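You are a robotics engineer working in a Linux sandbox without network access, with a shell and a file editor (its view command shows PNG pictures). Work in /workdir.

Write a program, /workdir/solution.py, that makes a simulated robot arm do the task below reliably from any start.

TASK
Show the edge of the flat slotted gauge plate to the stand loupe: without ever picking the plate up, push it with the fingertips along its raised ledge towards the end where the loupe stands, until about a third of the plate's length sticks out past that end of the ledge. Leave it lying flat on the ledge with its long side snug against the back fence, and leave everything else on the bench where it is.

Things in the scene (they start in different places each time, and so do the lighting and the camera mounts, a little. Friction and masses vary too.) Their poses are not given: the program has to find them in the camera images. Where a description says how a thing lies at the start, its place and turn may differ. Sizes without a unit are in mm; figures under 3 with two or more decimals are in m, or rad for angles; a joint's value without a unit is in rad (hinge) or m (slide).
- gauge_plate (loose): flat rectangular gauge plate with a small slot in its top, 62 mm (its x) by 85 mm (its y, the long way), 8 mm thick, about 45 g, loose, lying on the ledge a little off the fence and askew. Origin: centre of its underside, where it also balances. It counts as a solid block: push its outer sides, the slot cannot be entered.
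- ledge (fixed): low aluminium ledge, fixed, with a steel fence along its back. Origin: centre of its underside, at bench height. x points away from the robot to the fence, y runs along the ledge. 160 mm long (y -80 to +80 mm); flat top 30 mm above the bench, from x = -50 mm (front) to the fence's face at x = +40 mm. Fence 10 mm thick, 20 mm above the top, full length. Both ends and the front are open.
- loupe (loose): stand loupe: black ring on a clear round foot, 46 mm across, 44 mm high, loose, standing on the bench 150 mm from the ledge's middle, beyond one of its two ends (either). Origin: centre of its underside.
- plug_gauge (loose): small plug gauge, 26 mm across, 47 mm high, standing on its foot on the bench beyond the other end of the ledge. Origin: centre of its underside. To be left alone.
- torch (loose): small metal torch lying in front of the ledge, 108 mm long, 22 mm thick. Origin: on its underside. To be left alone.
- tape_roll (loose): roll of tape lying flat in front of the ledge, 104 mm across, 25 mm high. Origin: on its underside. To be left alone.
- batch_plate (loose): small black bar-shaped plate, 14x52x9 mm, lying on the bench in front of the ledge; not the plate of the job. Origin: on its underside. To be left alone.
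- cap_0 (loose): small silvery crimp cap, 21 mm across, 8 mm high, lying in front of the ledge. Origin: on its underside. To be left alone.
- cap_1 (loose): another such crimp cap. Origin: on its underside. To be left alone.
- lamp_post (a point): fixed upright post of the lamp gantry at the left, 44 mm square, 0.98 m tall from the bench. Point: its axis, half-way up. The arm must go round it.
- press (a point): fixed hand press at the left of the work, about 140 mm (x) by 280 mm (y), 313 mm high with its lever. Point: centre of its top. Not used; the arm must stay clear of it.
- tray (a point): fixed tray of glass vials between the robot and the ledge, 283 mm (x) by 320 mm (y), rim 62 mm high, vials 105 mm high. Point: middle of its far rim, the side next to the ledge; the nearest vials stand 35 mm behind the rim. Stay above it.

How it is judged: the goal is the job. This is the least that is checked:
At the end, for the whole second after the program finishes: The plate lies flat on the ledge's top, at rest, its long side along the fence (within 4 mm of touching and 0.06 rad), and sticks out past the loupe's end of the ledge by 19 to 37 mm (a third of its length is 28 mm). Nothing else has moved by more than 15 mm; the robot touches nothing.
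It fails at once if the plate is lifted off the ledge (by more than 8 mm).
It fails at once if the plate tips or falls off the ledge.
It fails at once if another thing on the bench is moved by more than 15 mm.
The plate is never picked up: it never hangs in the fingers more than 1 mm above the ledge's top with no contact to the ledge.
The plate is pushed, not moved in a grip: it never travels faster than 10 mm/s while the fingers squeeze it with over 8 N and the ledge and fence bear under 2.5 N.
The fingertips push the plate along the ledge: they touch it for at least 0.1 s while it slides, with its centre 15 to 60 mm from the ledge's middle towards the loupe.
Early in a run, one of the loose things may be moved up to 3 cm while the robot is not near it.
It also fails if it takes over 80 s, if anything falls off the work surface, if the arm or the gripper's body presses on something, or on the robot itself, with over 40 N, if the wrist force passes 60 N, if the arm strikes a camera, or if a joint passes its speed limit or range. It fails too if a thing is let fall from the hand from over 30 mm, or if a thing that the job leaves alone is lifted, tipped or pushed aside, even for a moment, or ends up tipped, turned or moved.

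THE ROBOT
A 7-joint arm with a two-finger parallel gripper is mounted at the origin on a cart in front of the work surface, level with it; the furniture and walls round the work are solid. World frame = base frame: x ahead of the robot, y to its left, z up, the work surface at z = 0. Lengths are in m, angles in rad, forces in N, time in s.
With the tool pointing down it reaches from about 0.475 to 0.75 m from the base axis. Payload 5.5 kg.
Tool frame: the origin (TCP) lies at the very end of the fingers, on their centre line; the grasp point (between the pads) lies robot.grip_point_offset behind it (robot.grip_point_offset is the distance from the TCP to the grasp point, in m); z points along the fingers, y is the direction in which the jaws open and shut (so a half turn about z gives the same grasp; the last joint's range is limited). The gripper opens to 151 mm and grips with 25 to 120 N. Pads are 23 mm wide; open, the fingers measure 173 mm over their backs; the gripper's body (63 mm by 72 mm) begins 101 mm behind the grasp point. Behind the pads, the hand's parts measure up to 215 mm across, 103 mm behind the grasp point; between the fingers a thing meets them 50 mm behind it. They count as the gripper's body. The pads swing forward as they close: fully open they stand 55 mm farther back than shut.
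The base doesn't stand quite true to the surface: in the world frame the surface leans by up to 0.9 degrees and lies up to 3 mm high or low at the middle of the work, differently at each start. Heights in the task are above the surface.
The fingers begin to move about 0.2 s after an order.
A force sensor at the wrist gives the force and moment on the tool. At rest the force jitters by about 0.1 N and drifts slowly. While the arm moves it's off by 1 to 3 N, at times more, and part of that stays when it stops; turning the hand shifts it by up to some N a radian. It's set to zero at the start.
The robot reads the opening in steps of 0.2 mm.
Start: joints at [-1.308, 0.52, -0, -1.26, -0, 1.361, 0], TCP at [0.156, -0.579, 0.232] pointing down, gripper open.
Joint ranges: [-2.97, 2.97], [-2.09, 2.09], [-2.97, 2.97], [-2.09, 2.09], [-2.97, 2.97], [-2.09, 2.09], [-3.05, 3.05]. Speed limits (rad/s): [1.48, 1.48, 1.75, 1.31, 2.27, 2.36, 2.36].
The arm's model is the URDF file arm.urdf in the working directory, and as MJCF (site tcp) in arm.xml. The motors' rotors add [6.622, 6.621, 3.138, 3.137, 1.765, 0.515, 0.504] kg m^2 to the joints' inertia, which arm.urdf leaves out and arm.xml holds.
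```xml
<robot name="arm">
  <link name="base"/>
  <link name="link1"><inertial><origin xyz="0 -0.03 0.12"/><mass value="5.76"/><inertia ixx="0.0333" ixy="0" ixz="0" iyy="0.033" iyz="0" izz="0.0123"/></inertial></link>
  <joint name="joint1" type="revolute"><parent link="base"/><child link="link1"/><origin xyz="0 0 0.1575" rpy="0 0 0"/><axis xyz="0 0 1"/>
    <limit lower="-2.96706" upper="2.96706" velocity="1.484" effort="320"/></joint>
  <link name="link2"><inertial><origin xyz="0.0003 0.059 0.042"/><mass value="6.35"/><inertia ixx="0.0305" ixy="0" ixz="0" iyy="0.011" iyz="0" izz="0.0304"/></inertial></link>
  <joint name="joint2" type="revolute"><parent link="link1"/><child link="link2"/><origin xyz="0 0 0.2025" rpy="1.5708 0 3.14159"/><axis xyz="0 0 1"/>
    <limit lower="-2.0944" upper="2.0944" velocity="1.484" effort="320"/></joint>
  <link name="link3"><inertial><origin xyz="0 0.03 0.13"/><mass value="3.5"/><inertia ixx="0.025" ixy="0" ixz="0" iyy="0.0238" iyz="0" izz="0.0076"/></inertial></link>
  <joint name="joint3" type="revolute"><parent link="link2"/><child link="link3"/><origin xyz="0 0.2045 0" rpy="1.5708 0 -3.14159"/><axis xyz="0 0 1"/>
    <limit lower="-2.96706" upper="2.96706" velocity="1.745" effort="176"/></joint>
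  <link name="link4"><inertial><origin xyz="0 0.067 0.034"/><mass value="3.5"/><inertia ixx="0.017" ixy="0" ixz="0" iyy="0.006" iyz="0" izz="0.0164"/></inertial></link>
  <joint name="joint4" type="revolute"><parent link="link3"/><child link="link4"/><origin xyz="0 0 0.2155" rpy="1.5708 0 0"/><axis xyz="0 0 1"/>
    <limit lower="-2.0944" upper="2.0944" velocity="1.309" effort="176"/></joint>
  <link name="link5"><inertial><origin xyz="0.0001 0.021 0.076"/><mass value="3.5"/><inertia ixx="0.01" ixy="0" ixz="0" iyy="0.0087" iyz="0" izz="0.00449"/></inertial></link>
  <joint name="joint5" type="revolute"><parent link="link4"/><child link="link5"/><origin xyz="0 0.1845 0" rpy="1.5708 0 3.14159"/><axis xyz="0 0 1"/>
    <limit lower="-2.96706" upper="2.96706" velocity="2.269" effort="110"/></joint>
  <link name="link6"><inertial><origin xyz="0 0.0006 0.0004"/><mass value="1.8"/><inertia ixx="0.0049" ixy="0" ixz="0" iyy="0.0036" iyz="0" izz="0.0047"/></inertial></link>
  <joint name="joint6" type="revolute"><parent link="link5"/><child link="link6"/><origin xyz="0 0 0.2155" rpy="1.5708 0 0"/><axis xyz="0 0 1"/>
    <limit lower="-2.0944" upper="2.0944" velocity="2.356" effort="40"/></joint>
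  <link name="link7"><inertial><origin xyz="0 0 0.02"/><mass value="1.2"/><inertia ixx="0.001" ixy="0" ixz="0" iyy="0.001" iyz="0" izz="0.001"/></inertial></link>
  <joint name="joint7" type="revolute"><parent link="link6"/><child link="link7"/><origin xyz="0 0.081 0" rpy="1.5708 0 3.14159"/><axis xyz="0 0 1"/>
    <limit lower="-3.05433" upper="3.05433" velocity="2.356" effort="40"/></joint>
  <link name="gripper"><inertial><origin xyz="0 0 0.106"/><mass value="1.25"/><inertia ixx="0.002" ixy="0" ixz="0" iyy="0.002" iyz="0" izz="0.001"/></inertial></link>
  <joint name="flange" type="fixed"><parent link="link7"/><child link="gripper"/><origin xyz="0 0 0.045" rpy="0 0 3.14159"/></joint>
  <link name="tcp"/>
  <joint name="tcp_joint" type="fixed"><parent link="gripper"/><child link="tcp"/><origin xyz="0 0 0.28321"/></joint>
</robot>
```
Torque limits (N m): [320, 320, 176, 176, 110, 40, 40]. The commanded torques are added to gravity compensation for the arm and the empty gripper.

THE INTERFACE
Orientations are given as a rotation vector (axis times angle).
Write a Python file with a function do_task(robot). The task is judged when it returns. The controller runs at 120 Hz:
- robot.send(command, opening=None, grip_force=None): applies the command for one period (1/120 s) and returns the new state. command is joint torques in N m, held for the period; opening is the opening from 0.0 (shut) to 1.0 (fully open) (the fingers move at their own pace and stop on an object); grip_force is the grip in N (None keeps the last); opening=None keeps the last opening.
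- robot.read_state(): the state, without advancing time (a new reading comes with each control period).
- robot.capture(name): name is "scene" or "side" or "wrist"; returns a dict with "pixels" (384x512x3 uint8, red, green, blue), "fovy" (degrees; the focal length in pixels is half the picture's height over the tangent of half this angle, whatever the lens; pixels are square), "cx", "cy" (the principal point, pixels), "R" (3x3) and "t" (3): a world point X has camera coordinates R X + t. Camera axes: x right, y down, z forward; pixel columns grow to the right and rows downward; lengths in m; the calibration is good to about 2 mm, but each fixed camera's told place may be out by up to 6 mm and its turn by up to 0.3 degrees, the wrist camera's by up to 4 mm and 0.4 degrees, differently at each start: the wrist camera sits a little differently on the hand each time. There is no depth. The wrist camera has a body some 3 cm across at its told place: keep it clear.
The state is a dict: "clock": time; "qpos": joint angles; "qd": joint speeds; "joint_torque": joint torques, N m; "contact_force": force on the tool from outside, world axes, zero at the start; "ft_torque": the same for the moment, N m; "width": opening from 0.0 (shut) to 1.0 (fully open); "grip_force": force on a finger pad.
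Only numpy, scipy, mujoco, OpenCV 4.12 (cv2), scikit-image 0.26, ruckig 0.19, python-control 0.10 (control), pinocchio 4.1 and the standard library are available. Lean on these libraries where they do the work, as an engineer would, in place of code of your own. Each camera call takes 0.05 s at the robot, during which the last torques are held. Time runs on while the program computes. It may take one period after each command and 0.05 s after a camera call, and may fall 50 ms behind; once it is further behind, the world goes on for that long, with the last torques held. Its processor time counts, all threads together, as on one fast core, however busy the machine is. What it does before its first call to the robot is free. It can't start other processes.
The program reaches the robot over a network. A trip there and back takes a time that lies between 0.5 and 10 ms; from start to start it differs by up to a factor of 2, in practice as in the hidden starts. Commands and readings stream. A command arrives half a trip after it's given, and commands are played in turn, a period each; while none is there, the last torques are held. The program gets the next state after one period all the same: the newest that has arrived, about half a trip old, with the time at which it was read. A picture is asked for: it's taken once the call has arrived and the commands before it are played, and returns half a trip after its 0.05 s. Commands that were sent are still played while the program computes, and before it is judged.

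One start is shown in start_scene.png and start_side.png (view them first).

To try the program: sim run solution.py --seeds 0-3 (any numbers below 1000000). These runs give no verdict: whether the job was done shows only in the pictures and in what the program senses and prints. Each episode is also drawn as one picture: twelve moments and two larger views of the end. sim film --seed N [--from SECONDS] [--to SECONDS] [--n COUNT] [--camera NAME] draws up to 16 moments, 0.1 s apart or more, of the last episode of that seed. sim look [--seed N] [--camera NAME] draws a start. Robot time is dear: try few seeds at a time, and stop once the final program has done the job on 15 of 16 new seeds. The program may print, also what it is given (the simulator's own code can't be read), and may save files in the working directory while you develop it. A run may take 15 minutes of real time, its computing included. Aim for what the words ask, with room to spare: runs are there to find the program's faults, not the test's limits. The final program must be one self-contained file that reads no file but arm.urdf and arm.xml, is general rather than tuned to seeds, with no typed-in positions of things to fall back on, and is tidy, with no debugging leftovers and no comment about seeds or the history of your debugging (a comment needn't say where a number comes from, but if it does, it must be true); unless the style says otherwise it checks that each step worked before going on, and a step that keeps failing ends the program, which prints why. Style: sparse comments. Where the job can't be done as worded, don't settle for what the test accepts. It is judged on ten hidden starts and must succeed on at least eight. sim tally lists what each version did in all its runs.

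View /workdir/start_scene.png

View /workdir/start_side.png

```bash
cd /workdir; ls -la; cat arm.xml; sim --help; nproc
```

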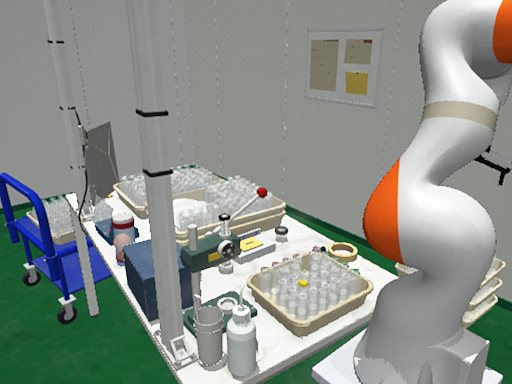

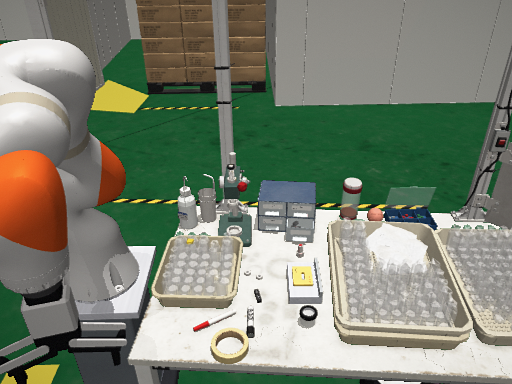

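```text
total 624
drwxr-xr-x  3 agent agent   4096 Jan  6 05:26 .
drwxr-xr-x 23 root  root    4096 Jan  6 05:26 ..
-rw-r--r--  1 agent agent   3295 Jan  1  1970 arm.urdf
-rw-r--r--  1 agent agent   2249 Jan  1  1970 arm.xml
drwxr-xr-x  2 agent agent   4096 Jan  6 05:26 pics
-rw-r--r--  1 agent agent 317692 Jan  1  1970 start_scene.png
-rw-r--r--  1 agent agent 298179 Jan  1  1970 start_side.png
<mujoco model="arm">
  <compiler angle="radian" eulerseq="XYZ"/>
  <worldbody>
    <body name="link1" pos="0 0 0.1575" euler="0 0 0">
      <joint name="joint1" axis="0 0 1" range="-2.96706 2.96706" armature="6.62"/>
      <inertial pos="0 -0.03 0.12" mass="5.76" fullinertia="0.0333 0.033 0.0123 0 0 0"/>
      <body name="link2" pos="0 0 0.2025" euler="1.5708 0 3.14159">
        <joint name="joint2" axis="0 0 1" range="-2.0944 2.0944" armature="6.62"/>
        <inertial pos="0.0003 0.059 0.042" mass="6.35" fullinertia="0.0305 0.011 0.0304 0 0 0"/>
        <body name="link3" pos="0 0.2045 0" euler="1.5708 0 -3.14159">
          <joint name="joint3" axis="0 0 1" range="-2.96706 2.96706" armature="3.14"/>
          <inertial pos="0 0.03 0.13" mass="3.5" fullinertia="0.025 0.0238 0.0076 0 0 0"/>
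          <body name="link4" pos="0 0 0.2155" euler="1.5708 0 0">
            <joint name="joint4" axis="0 0 1" range="-2.0944 2.0944" armature="3.14"/>
            <inertial pos="0 0.067 0.034" mass="3.5" fullinertia="0.017 0.006 0.0164 0 0 0"/>
            <body name="link5" pos="0 0.1845 0" euler="1.5708 0 3.14159">
              <joint name="joint5" axis="0 0 1" range="-2.96706 2.96706" armature="1.76"/>
              <inertial pos="0.0001 0.021 0.076" mass="3.5" fullinertia="0.01 0.0087 0.00449 0 0 0"/>
              <body name="link6" pos="0 0 0.2155" euler="1.5708 0 0">
                <joint name="joint6" axis="0 0 1" range="-2.0944 2.0944" armature="0.515"/>
                <inertial pos="0 0.0006 0.0004" mass="1.8" fullinertia="0.0049 0.0036 0.0047 0 0 0"/>
                <body name="link7" pos="0 0.081 0" euler="1.5708 0 3.14159">
                  <joint name="joint7" axis="0 0 1" range="-3.05433 3.05433" armature="0.504"/>
                  <inertial pos="0 0 0.02" mass="1.2" fullinertia="0.001 0.001 0.001 0 0 0"/>
                  <body name="gripper" pos="0 0 0.045" euler="0 0 3.14159">
                    <inertial pos="0 0 0.106" mass="1.25" diaginertia="0.002 0.002 0.001"/>
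                    <site name="tcp" pos="0 0 0.28321"/>
                  </body>
                </body>
              </body>
            </body>
          </body>
        </body>
      </body>
    </body>
  </worldbody>
</mujoco>usage: sim [-h] {run,look,film,tally} ...

positional arguments:
  {run,look,film,tally}

options:
  -h, --help            show this help message and exit
4
```

```bash
cd /workdir; sim run --help; sim look --help; sim film --help; ls pics; python -c "
import cv2
a=cv2.imread('start_side.png');print(a.shape)
cv2.imwrite('/tmp/z.png',cv2.resize(a[200:370,200:400],None,fx=5,fy=5,interpolation=cv2.INTER_CUBIC))"; for s in 1 2 3; do sim look --seed $s --camera side; done;  sim look --seed 1 --camera wrist
```

View /tmp/z.png

```text
usage: sim run [-h] [--seeds SEEDS] [--film] program

positional arguments:
  program

options:
  -h, --help     show this help message and exit
  --seeds SEEDS
  --film
usage: sim look [-h] [--seed SEED] [--camera CAMERA]

options:
  -h, --help       show this help message and exit
  --seed SEED
  --camera CAMERA
usage: sim film [-h] [--seed SEED] [--from START] [--to STOP] [--n N]
                [--camera CAMERA]

options:
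  -h, --help       show this help message and exit
  --seed SEED
  --from START
  --to STOP
  --n N
  --camera CAMERA
(384, 512, 3)
picture: /workdir/pics/look_1.png
picture: /workdir/pics/look_2.png
picture: /workdir/pics/look_3.png
picture: /workdir/pics/look_4.png
```

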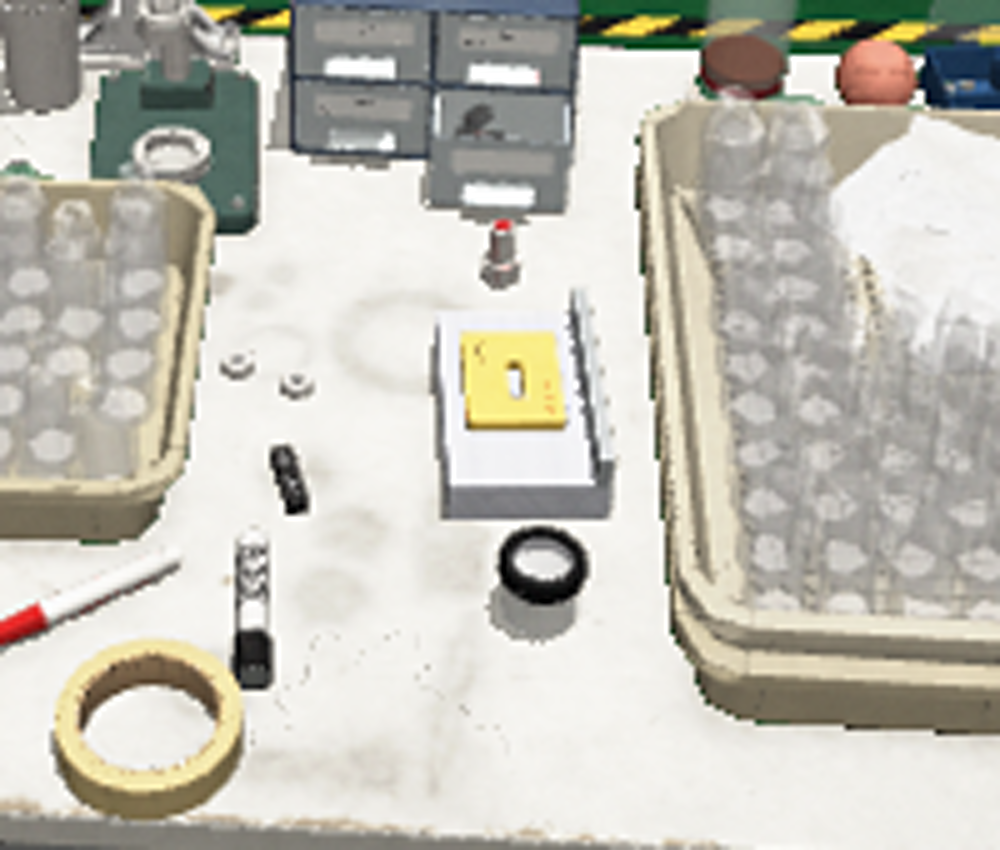

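```bash
cd /workdir; python -c "
import cv2,numpy as np
a=[cv2.imread(f'pics/look_{i}.png') for i in (1,2,3,4)];print([x.shape for x in a])
cv2.imwrite('/tmp/z.png',np.vstack([np.hstack(a[:2]),np.hstack(a[2:])]))"
```

View /tmp/z.png

```text
[(384, 512, 3), (384, 512, 3), (384, 512, 3), (384, 512, 3)]
```

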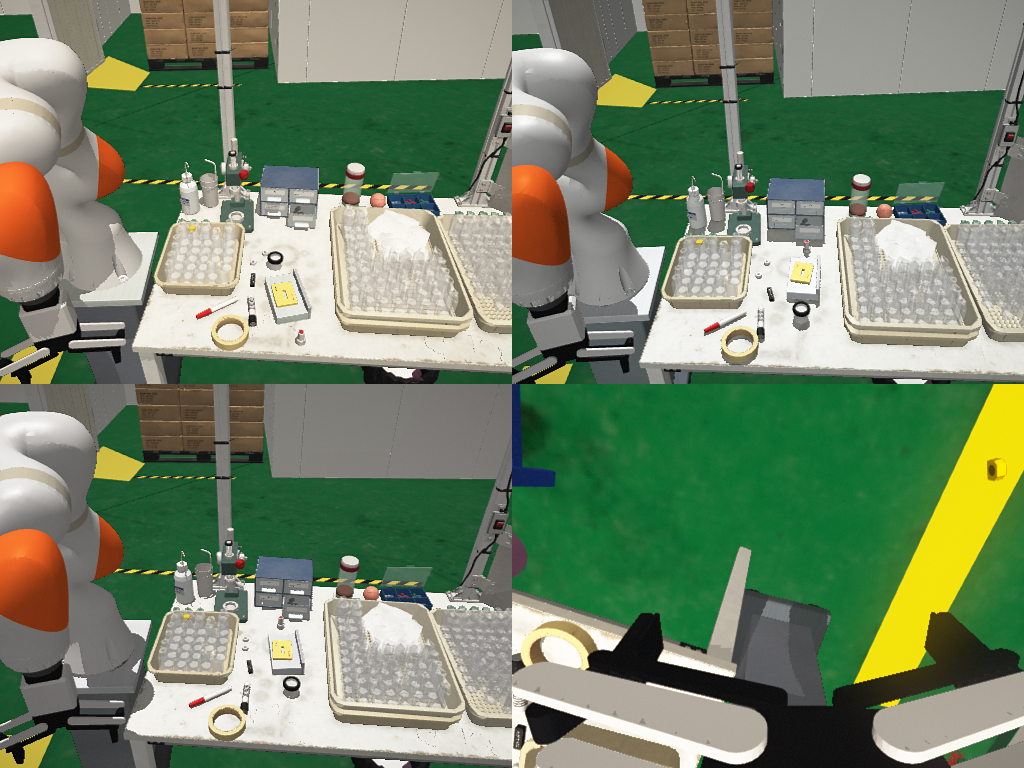

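```bash
cd /workdir; mkdir -p dev; cat > dev/p0.py <<'E'
import numpy as np, pickle
def do_task(robot):
    s=robot.read_state(); print(s, robot.grip_point_offset, [a for a in dir(robot) if a[0]!='_'])
    d={n:robot.capture(n) for n in ('scene','side','wrist')}
    d['s']=s
    for n in ('scene','side','wrist'):
        c=d[n]; print(n,{k:v for k,v in c.items() if k!='pixels'}, -np.array(c['R']).T@c['t'])
    pickle.dump(d,open('dev/p0.pkl','wb'))
E
sim run dev/p0.py --seeds 1
```

```text
seed 1: ran (1.47 s)
  peaks (forces smoothed over 0.04 s; joint_speed as a share of its limit): {'wrist_N': 0.44, 'joint_speed': 0.01}
  printed:
    {'clock': 0.0, 'qpos': array([-1.30800519e+00,  5.20746248e-01,  2.88091899e-06, -1.26067231e+00,
            2.16625775e-05,  1.36120462e+00, -3.85107793e-06]), 'qd': array([-5.81096405e-04, -3.09255132e-05,  7.29298417e-04,  5.67639495e-04,
            4.04324609e-04,  5.36634380e-04,  2.96456626e-04]), 'joint_torque': array([ 7.19915157e-01, -5.77755429e+01, -6.02554387e-02,  2.73277125e+01,
           -6.46322252e-01, -2.96894712e-03,  4.86555147e-03]), 'contact_force': array([0., 0., 0.]), 'ft_torque': array([ 0.00584293, -0.01336835,  0.00395516]), 'grip_force': 0.0, 'width': 1.0000663129973475} 0.018 ['PlanningError', 'capture', 'grip_point_offset', 'read_state', 'send']
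    scene {'fovy': 51.712586781054796, 'cx': 257.0291756256354, 'cy': 192.00594632633803, 'R': array([[-0.63352477, -0.77371467,  0.0034602 ],
           [-0.28840305,  0.23199252, -0.92897963],
           [ 0.71796242, -0.58952954, -0.37011468]]), 't': array([0.38107218, 0.4119779 , 0.89850032])} [-0.28485512  0.72895782  0.71394864]
    side {'fovy': 47.11639901667901, 'cx': 263.3350582479276, 'cy': 191.62108512764797, 'R': array([[ 0.99909515, -0.03631071, -0.02214526],
           [-0.03900228, -0.57455223, -0.81753811],
           [ 0.01696178,  0.81766208, -0.57544855]]), 't': array([-0.53052675,  0.24046472,  1.46623365])} [ 0.51455544 -1.07998791  1.02858244]
    wrist {'fovy': 59.30843274314153, 'cx': 254.467723312603, 'cy': 188.3733883834677, 'R': array([[-9.66071205e-01, -2.58275864e-01, -7.52156080e-05],
           [-2.41387156e-01,  9.02795967e-01,  3.55937752e-01],
           [-9.18622262e-02,  3.43879369e-01, -9.34509663e-01]]), 't': array([0.01952829, 0.490987  , 0.67355167])} [ 0.19925763 -0.66983792  0.4546812 ]
1 run
```

```bash
cd /workdir; cat > dev/g.py <<'E'
import numpy as np, pickle, mujoco
np.set_printoptions(precision=4,suppress=True)
d=pickle.load(open('dev/p0.pkl','rb'))
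m=mujoco.MjModel.from_xml_path('arm.xml');D=mujoco.MjData(m)
D.qpos[:]=d['s']['qpos'];mujoco.mj_forward(m,D)
R=D.site_xmat[0].reshape(3,3);p=D.site_xpos[0];print(R,p)
c=d['wrist'];print('cam in tool',R.T@(-c['R'].T@c['t']-p));print(R.T@c['R'].T)
def bp(c,u,v,z):
    f=192/np.tan(np.radians(c['fovy']/2));o=-c['R'].T@c['t'];r=c['R'].T@[(u-c['cx'])/f,(v-c['cy'])/f,1];return o+r*(z-o[2])/r[2]
c=d['side']
for n,a in dict(plate=(285,293,.038),loupe=(275,257,.044),plug=(300,340,0),tray=(241,260,.062),big=(335,280,.1),big2=(338,322,.1),drawer=(302,222,.03),drawtop=(290,185,.15),post=(226,200,0),ball=(243,175,.3),tape=(230,330,.02)).items():print(n,bp(c,*a))
E
python dev/g.py
```

```text
[[ 0.2598 -0.9657 -0.0002]
 [-0.9657 -0.2598  0.001 ]
 [-0.001  -0.     -1.    ]] [ 0.1558 -0.5791  0.2315]
cam in tool [ 0.0987 -0.0184 -0.2233]
[[-0.0016 -0.9349 -0.355 ]
 [ 1.     -0.0014 -0.0006]
 [ 0.0001 -0.355   0.9349]]
plate [ 0.5886 -0.1945  0.038 ]
loupe [ 0.5677 -0.0474  0.044 ]
plug [ 0.6195 -0.3309  0.    ]
tray [ 0.4597 -0.0734  0.062 ]
big [ 0.7291 -0.2098  0.1   ]
big2 [ 0.7122 -0.3548  0.1   ]
drawer [0.6753 0.1408 0.03  ]
drawtop [0.636  0.2026 0.15  ]
post [0.395  0.3339 0.    ]
ball [0.4774 0.0473 0.3   ]
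tape [ 0.4284 -0.3031  0.02  ]
```

```bash
cd /workdir; for s in 4 5 6 7 8 9 10 11 12 13 14 15; do sim look --seed $s --camera side; done | awk '{print $2}' > /tmp/l; python -c "
import cv2,numpy as np
a=[cv2.resize(cv2.imread(f.strip())[150:384,180:400],None,fx=1.7,fy=1.7,interpolation=cv2.INTER_CUBIC) for f in open('/tmp/l')]
cv2.imwrite('/tmp/z.png',np.vstack([np.hstack(a[i:i+4]) for i in (0,4,8)]))"
```

View /tmp/z.png

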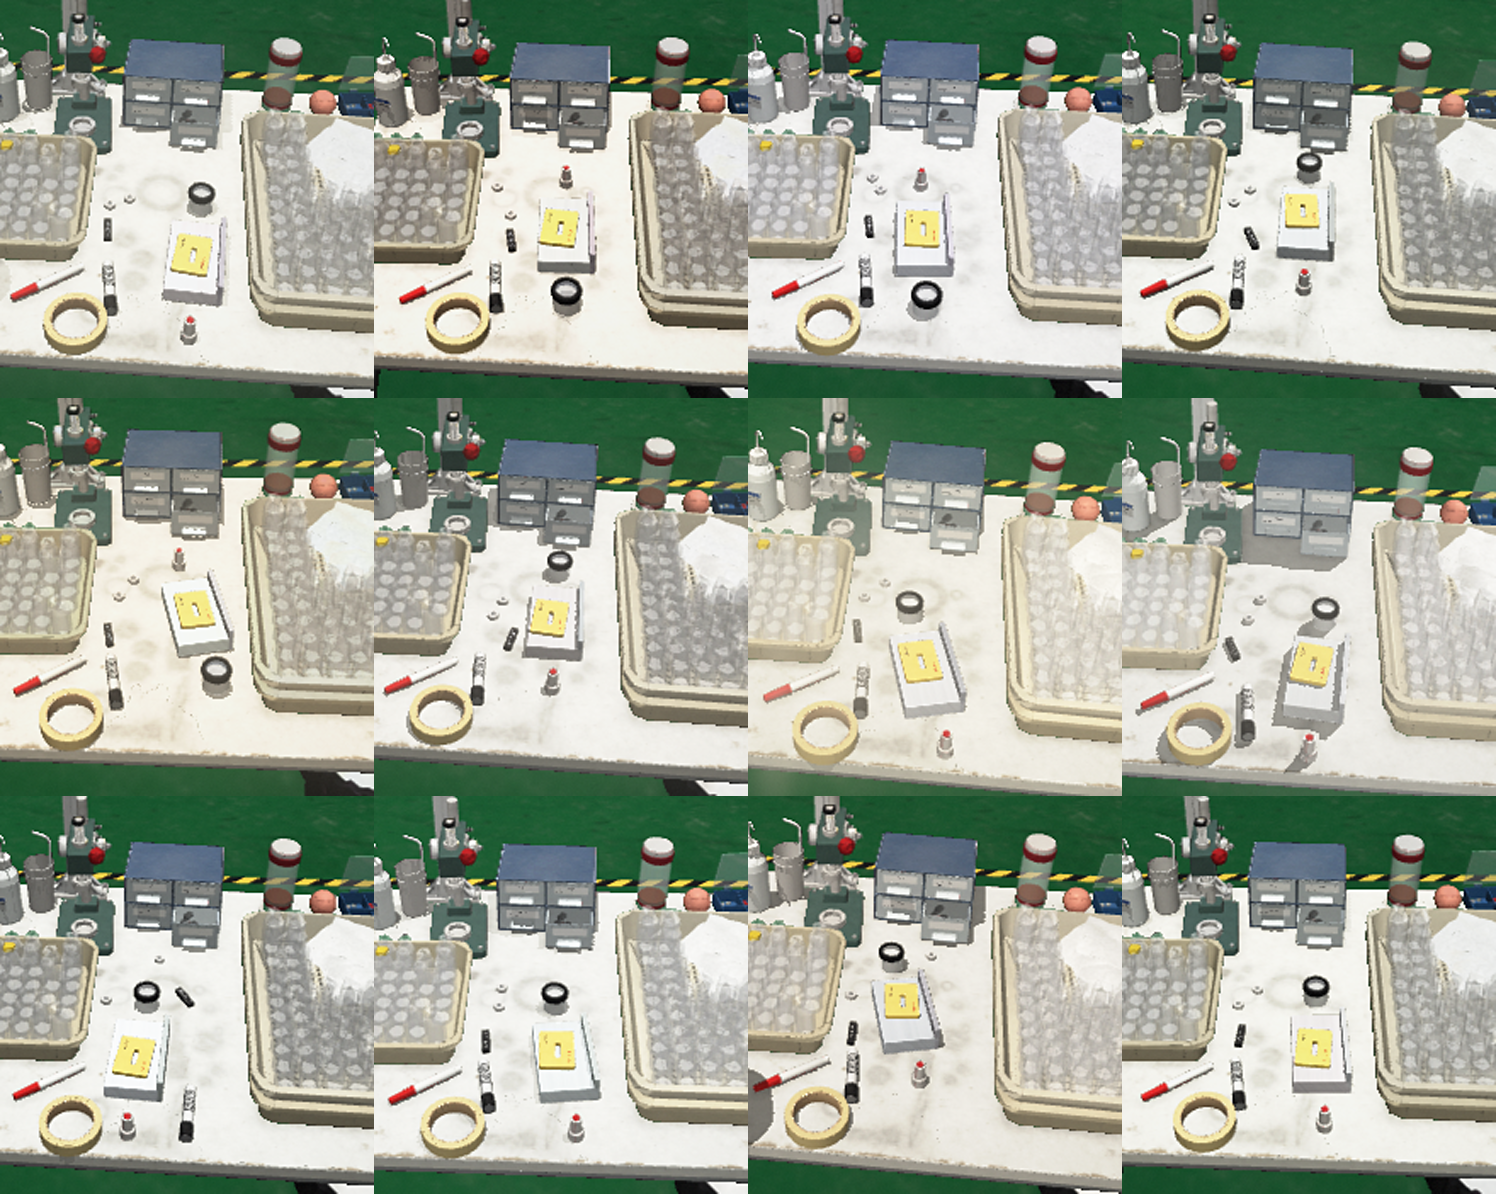

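```bash
cd /workdir; cat > dev/base.py <<'E'
import cv2
import mujoco
import numpy as np
from scipy.spatial.transform import Rotation

cv2.setNumThreads(1)
DT = 1 / 120
PLATE_W, PLATE_L, PLATE_T = 0.062, 0.085, 0.008
TOP = 0.030


def rot_z(a):
    c, s = np.cos(a), np.sin(a)
    return np.array([[c, -s, 0], [s, c, 0], [0, 0, 1]])


class Arm:
    """Tracks a reference for the fingertip position and the yaw of the downward tool."""

    def __init__(self, robot):
        self.robot = robot
        self.model = mujoco.MjModel.from_xml_path("arm.xml")
        self.data = mujoco.MjData(self.model)
        self.state = robot.read_state()
        self.q = np.array(self.state["qpos"])
        self.qd = np.zeros(7)
        self.integral = np.zeros(7)
        self.opening = None
        self.force = np.zeros(3)
        self.mass = np.zeros((7, 7))
        self.log=[]

    def fk(self, q):
        self.data.qpos[:] = q
        mujoco.mj_kinematics(self.model, self.data)
        return self.data.site_xpos[0].copy(), self.data.site_xmat[0].reshape(3, 3).copy()

    @property
    def tip(self):
        return self.fk(self.state["qpos"])[0]

    def ik(self, pos, yaw, q, steps):
        goal = rot_z(yaw) @ np.diag([1.0, -1.0, -1.0])
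        jac = np.zeros((6, 7))
        free = [0, 1, 3, 4, 5, 6]
        q = q.copy()
        for _ in range(steps):
            p, r = self.fk(q)
            mujoco.mj_comPos(self.model, self.data)
            mujoco.mj_jacSite(self.model, self.data, jac[:3], jac[3:], 0)
            err = np.r_[pos - p, Rotation.from_matrix(goal @ r.T).as_rotvec()]
            j = jac[:, free]
            dq = np.linalg.solve(j.T @ j + 1e-6 * np.eye(6), j.T @ err)
            q[free] += dq / max(1, np.abs(dq).max() / 0.3)
        return q

    def step(self, q):
        qd = (q - self.q) / DT
        qdd = np.clip((qd - self.qd) / DT, -6, 6)
        err = self.q - self.state["qpos"]
        self.q, self.qd = q, qd
        self.data.qpos[:] = self.state["qpos"]
        mujoco.mj_forward(self.model, self.data)
        mujoco.mj_fullM(self.model, self.mass, self.data.qM)
        w = 20.0
        self.integral = np.clip(self.integral + 4 * DT * w * w * (self.mass @ err), -15, 15)
        torque = self.mass @ (qdd + w * w * err + 1.6 * w * (qd - self.state["qd"])) + self.integral
        self.state = self.robot.send(torque, opening=self.opening)
        self.force += 0.3 * (self.state["contact_force"] - self.force)
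        self.log.append(np.r_[self.state['clock'],q,self.state['qpos'],torque,self.state['contact_force'],self.tip,self.fk(q)[0],self.state['width']])

    def hold(self, seconds):
        for _ in range(round(seconds / DT)):
            self.step(self.q)

    def swing(self, pos, yaw, speed=0.8):
        start, goal = self.q, self.ik(pos, yaw, self.q, 30)
        n = int(max(0.6, 1.875 * np.abs(goal - start).max() / speed) / DT)
        for u in np.arange(1, n + 1) / n:
            self.step(start + (goal - start) * u**3 * (10 - 15 * u + 6 * u * u))

    def line(self, pos, yaw, speed):
        start=self.fk(self.q)[0]
        n = int(max(0.4, 1.875 * np.linalg.norm(pos - start) / speed) / DT)
        for u in np.arange(1, n + 1) / n:
            self.step(self.ik(start + (pos - start) * u**3 * (10 - 15 * u + 6 * u * u),yaw,self.q,2))


class View:
    def __init__(self, shot):
        self.rgb = np.asarray(shot["pixels"])
        self.R, self.t = np.asarray(shot["R"]), np.asarray(shot["t"])
        self.f = self.rgb.shape[0] / 2 / np.tan(np.radians(shot["fovy"]) / 2)
        self.c = np.array([shot["cx"], shot["cy"]])
        self.eye = -self.R.T @ self.t

    def project(self, points):
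        p = points @ self.R.T + self.t
        return self.f * p[..., :2] / p[..., 2:] + self.c

    def on_plane(self, uv, z):
        rays = np.c_[(uv - self.c) / self.f, np.ones(len(uv))] @ self.R
        return self.eye + rays * ((z - self.eye[2]) / rays[:, 2:])


def spot_plate(view):
    rgb = view.rgb.astype(float)
    yellow = np.minimum(rgb[..., 0], rgb[..., 1]) - rgb[..., 2]
    best = None
    for level in (45, 60, 80, 100):
        for c in cv2.findContours((yellow > level).astype(np.uint8), cv2.RETR_EXTERNAL, cv2.CHAIN_APPROX_SIMPLE)[0]:
            if cv2.contourArea(c) < 100:
                continue
            xy = view.on_plane(c[:, 0].astype(float), TOP + PLATE_T)[:, :2].astype(np.float32)
            centre, size, angle = cv2.minAreaRect(xy)
            misfit = abs(min(size) / PLATE_W - 1) + abs(max(size) / PLATE_L - 1) + 1 - cv2.contourArea(xy) / (size[0] * size[1])
            if best is None or misfit < best[0]:
                best = misfit, np.array(centre), (np.radians(angle) + (size[0] > size[1]) * np.pi / 2 + np.pi / 2) % np.pi - np.pi / 2
    return best
E
cat > dev/tail1.py <<'E'
import pickle
def do_task(robot):
    arm=Arm(robot); arm.opening=0.0
    arm.hold(0.05)
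    d={'side':robot.capture('side')}; arm.hold(0.05)
    d['scene']=robot.capture('scene'); arm.hold(0.05)
    m,c,a=spot_plate(View(d['side'])); print(m,c,a)
    assert m<0.5
    arm.swing(np.r_[c[0]-0.06,c[1]-0.018,0.19],0.0)
    arm.hold(0.3); d['w0']=robot.capture('wrist'); d['q0']=arm.state['qpos']; arm.hold(0.1)
    arm.line(np.r_[c[0]-0.05,c[1]-0.018,0.11],0.0,0.15)
    arm.hold(0.3); d['w1']=robot.capture('wrist'); d['q1']=arm.state['qpos']; arm.hold(0.1)
    d['log']=np.array(arm.log)
    pickle.dump(d,open('dev/e_%d_%d.pkl'%(c[0]*1000,-c[1]*1000),'wb'))
E
cat dev/base.py dev/tail1.py > dev/p1.py
cat > dev/t.py <<'E'
from base import *
import pickle
d=pickle.load(open('dev/p0.pkl','rb'))
print(spot_plate(View(d['side'])))
class R:
    def read_state(s): return d['s']
a=Arm(R())
for p in ([.5,-.1,.19],[.47,-.08,.19],[.5,-.08,.11],[.64,-.3,.03],[.53,-.1,.03]):
    q=a.ik(np.array(p),0,a.q,30);print(q.round(2),a.fk(q)[0])
g=a.ik(np.array([.48,-.1,.19]),0,a.q,30)
for u in np.linspace(0,1,6): print(a.fk(a.q+(g-a.q)*u)[0])
A=[];b=[]
for n in('scene','side'):
    v=View(d[n]);r=v.rgb.astype(int);m=(r[...,0]>100)&(r[...,1]<50)&(r[...,2]<50)&(r[...,0]>3*r[...,1])
    m[:150]=0;m[205:]=0;m[:,:225]=0;m[:,290:]=0
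    ys,xs=np.nonzero(m);uv=np.array([[xs.mean(),ys.mean()]]);r=v.on_plane(uv,0)[0]-v.eye;r/=np.linalg.norm(r);P=np.eye(3)-np.outer(r,r);A.append(P);b.append(P@v.eye)
print('ball',np.linalg.lstsq(np.vstack(A),np.hstack(b),rcond=None))
E
python dev/t.py
```

```text
(0.13841621291343598, array([ 0.5837003 , -0.19696897]), np.float64(0.15775006683916026))
[-0.2   0.34  0.   -1.63 -0.    1.17 -0.2 ] [ 0.5  -0.1   0.19]
[-0.17  0.27  0.   -1.73 -0.    1.14 -0.17] [ 0.47 -0.08  0.19]
[-0.16  0.43  0.   -1.73 -0.    0.98 -0.16] [ 0.5  -0.08  0.11]
[-0.44  0.95  0.   -1.04 -0.    1.15 -0.44] [ 0.64 -0.3   0.03]
[-0.19  0.61  0.   -1.69 -0.    0.85 -0.19] [ 0.53 -0.1   0.03]
[ 0.15579707 -0.57910824  0.23148919]
[ 0.26944851 -0.5133863   0.22426975]
[ 0.36167516 -0.4260604   0.21649926]
[ 0.42861428 -0.32342831  0.20818902]
[ 0.46815426 -0.21239445  0.19935144]
[ 0.48 -0.1   0.19]
ball (array([0.4791865 , 0.03614559, 0.3091373 ]), array([7.0147027e-07]), np.int32(3), array([1.41421356, 1.16011479, 0.8087853 ]))
```

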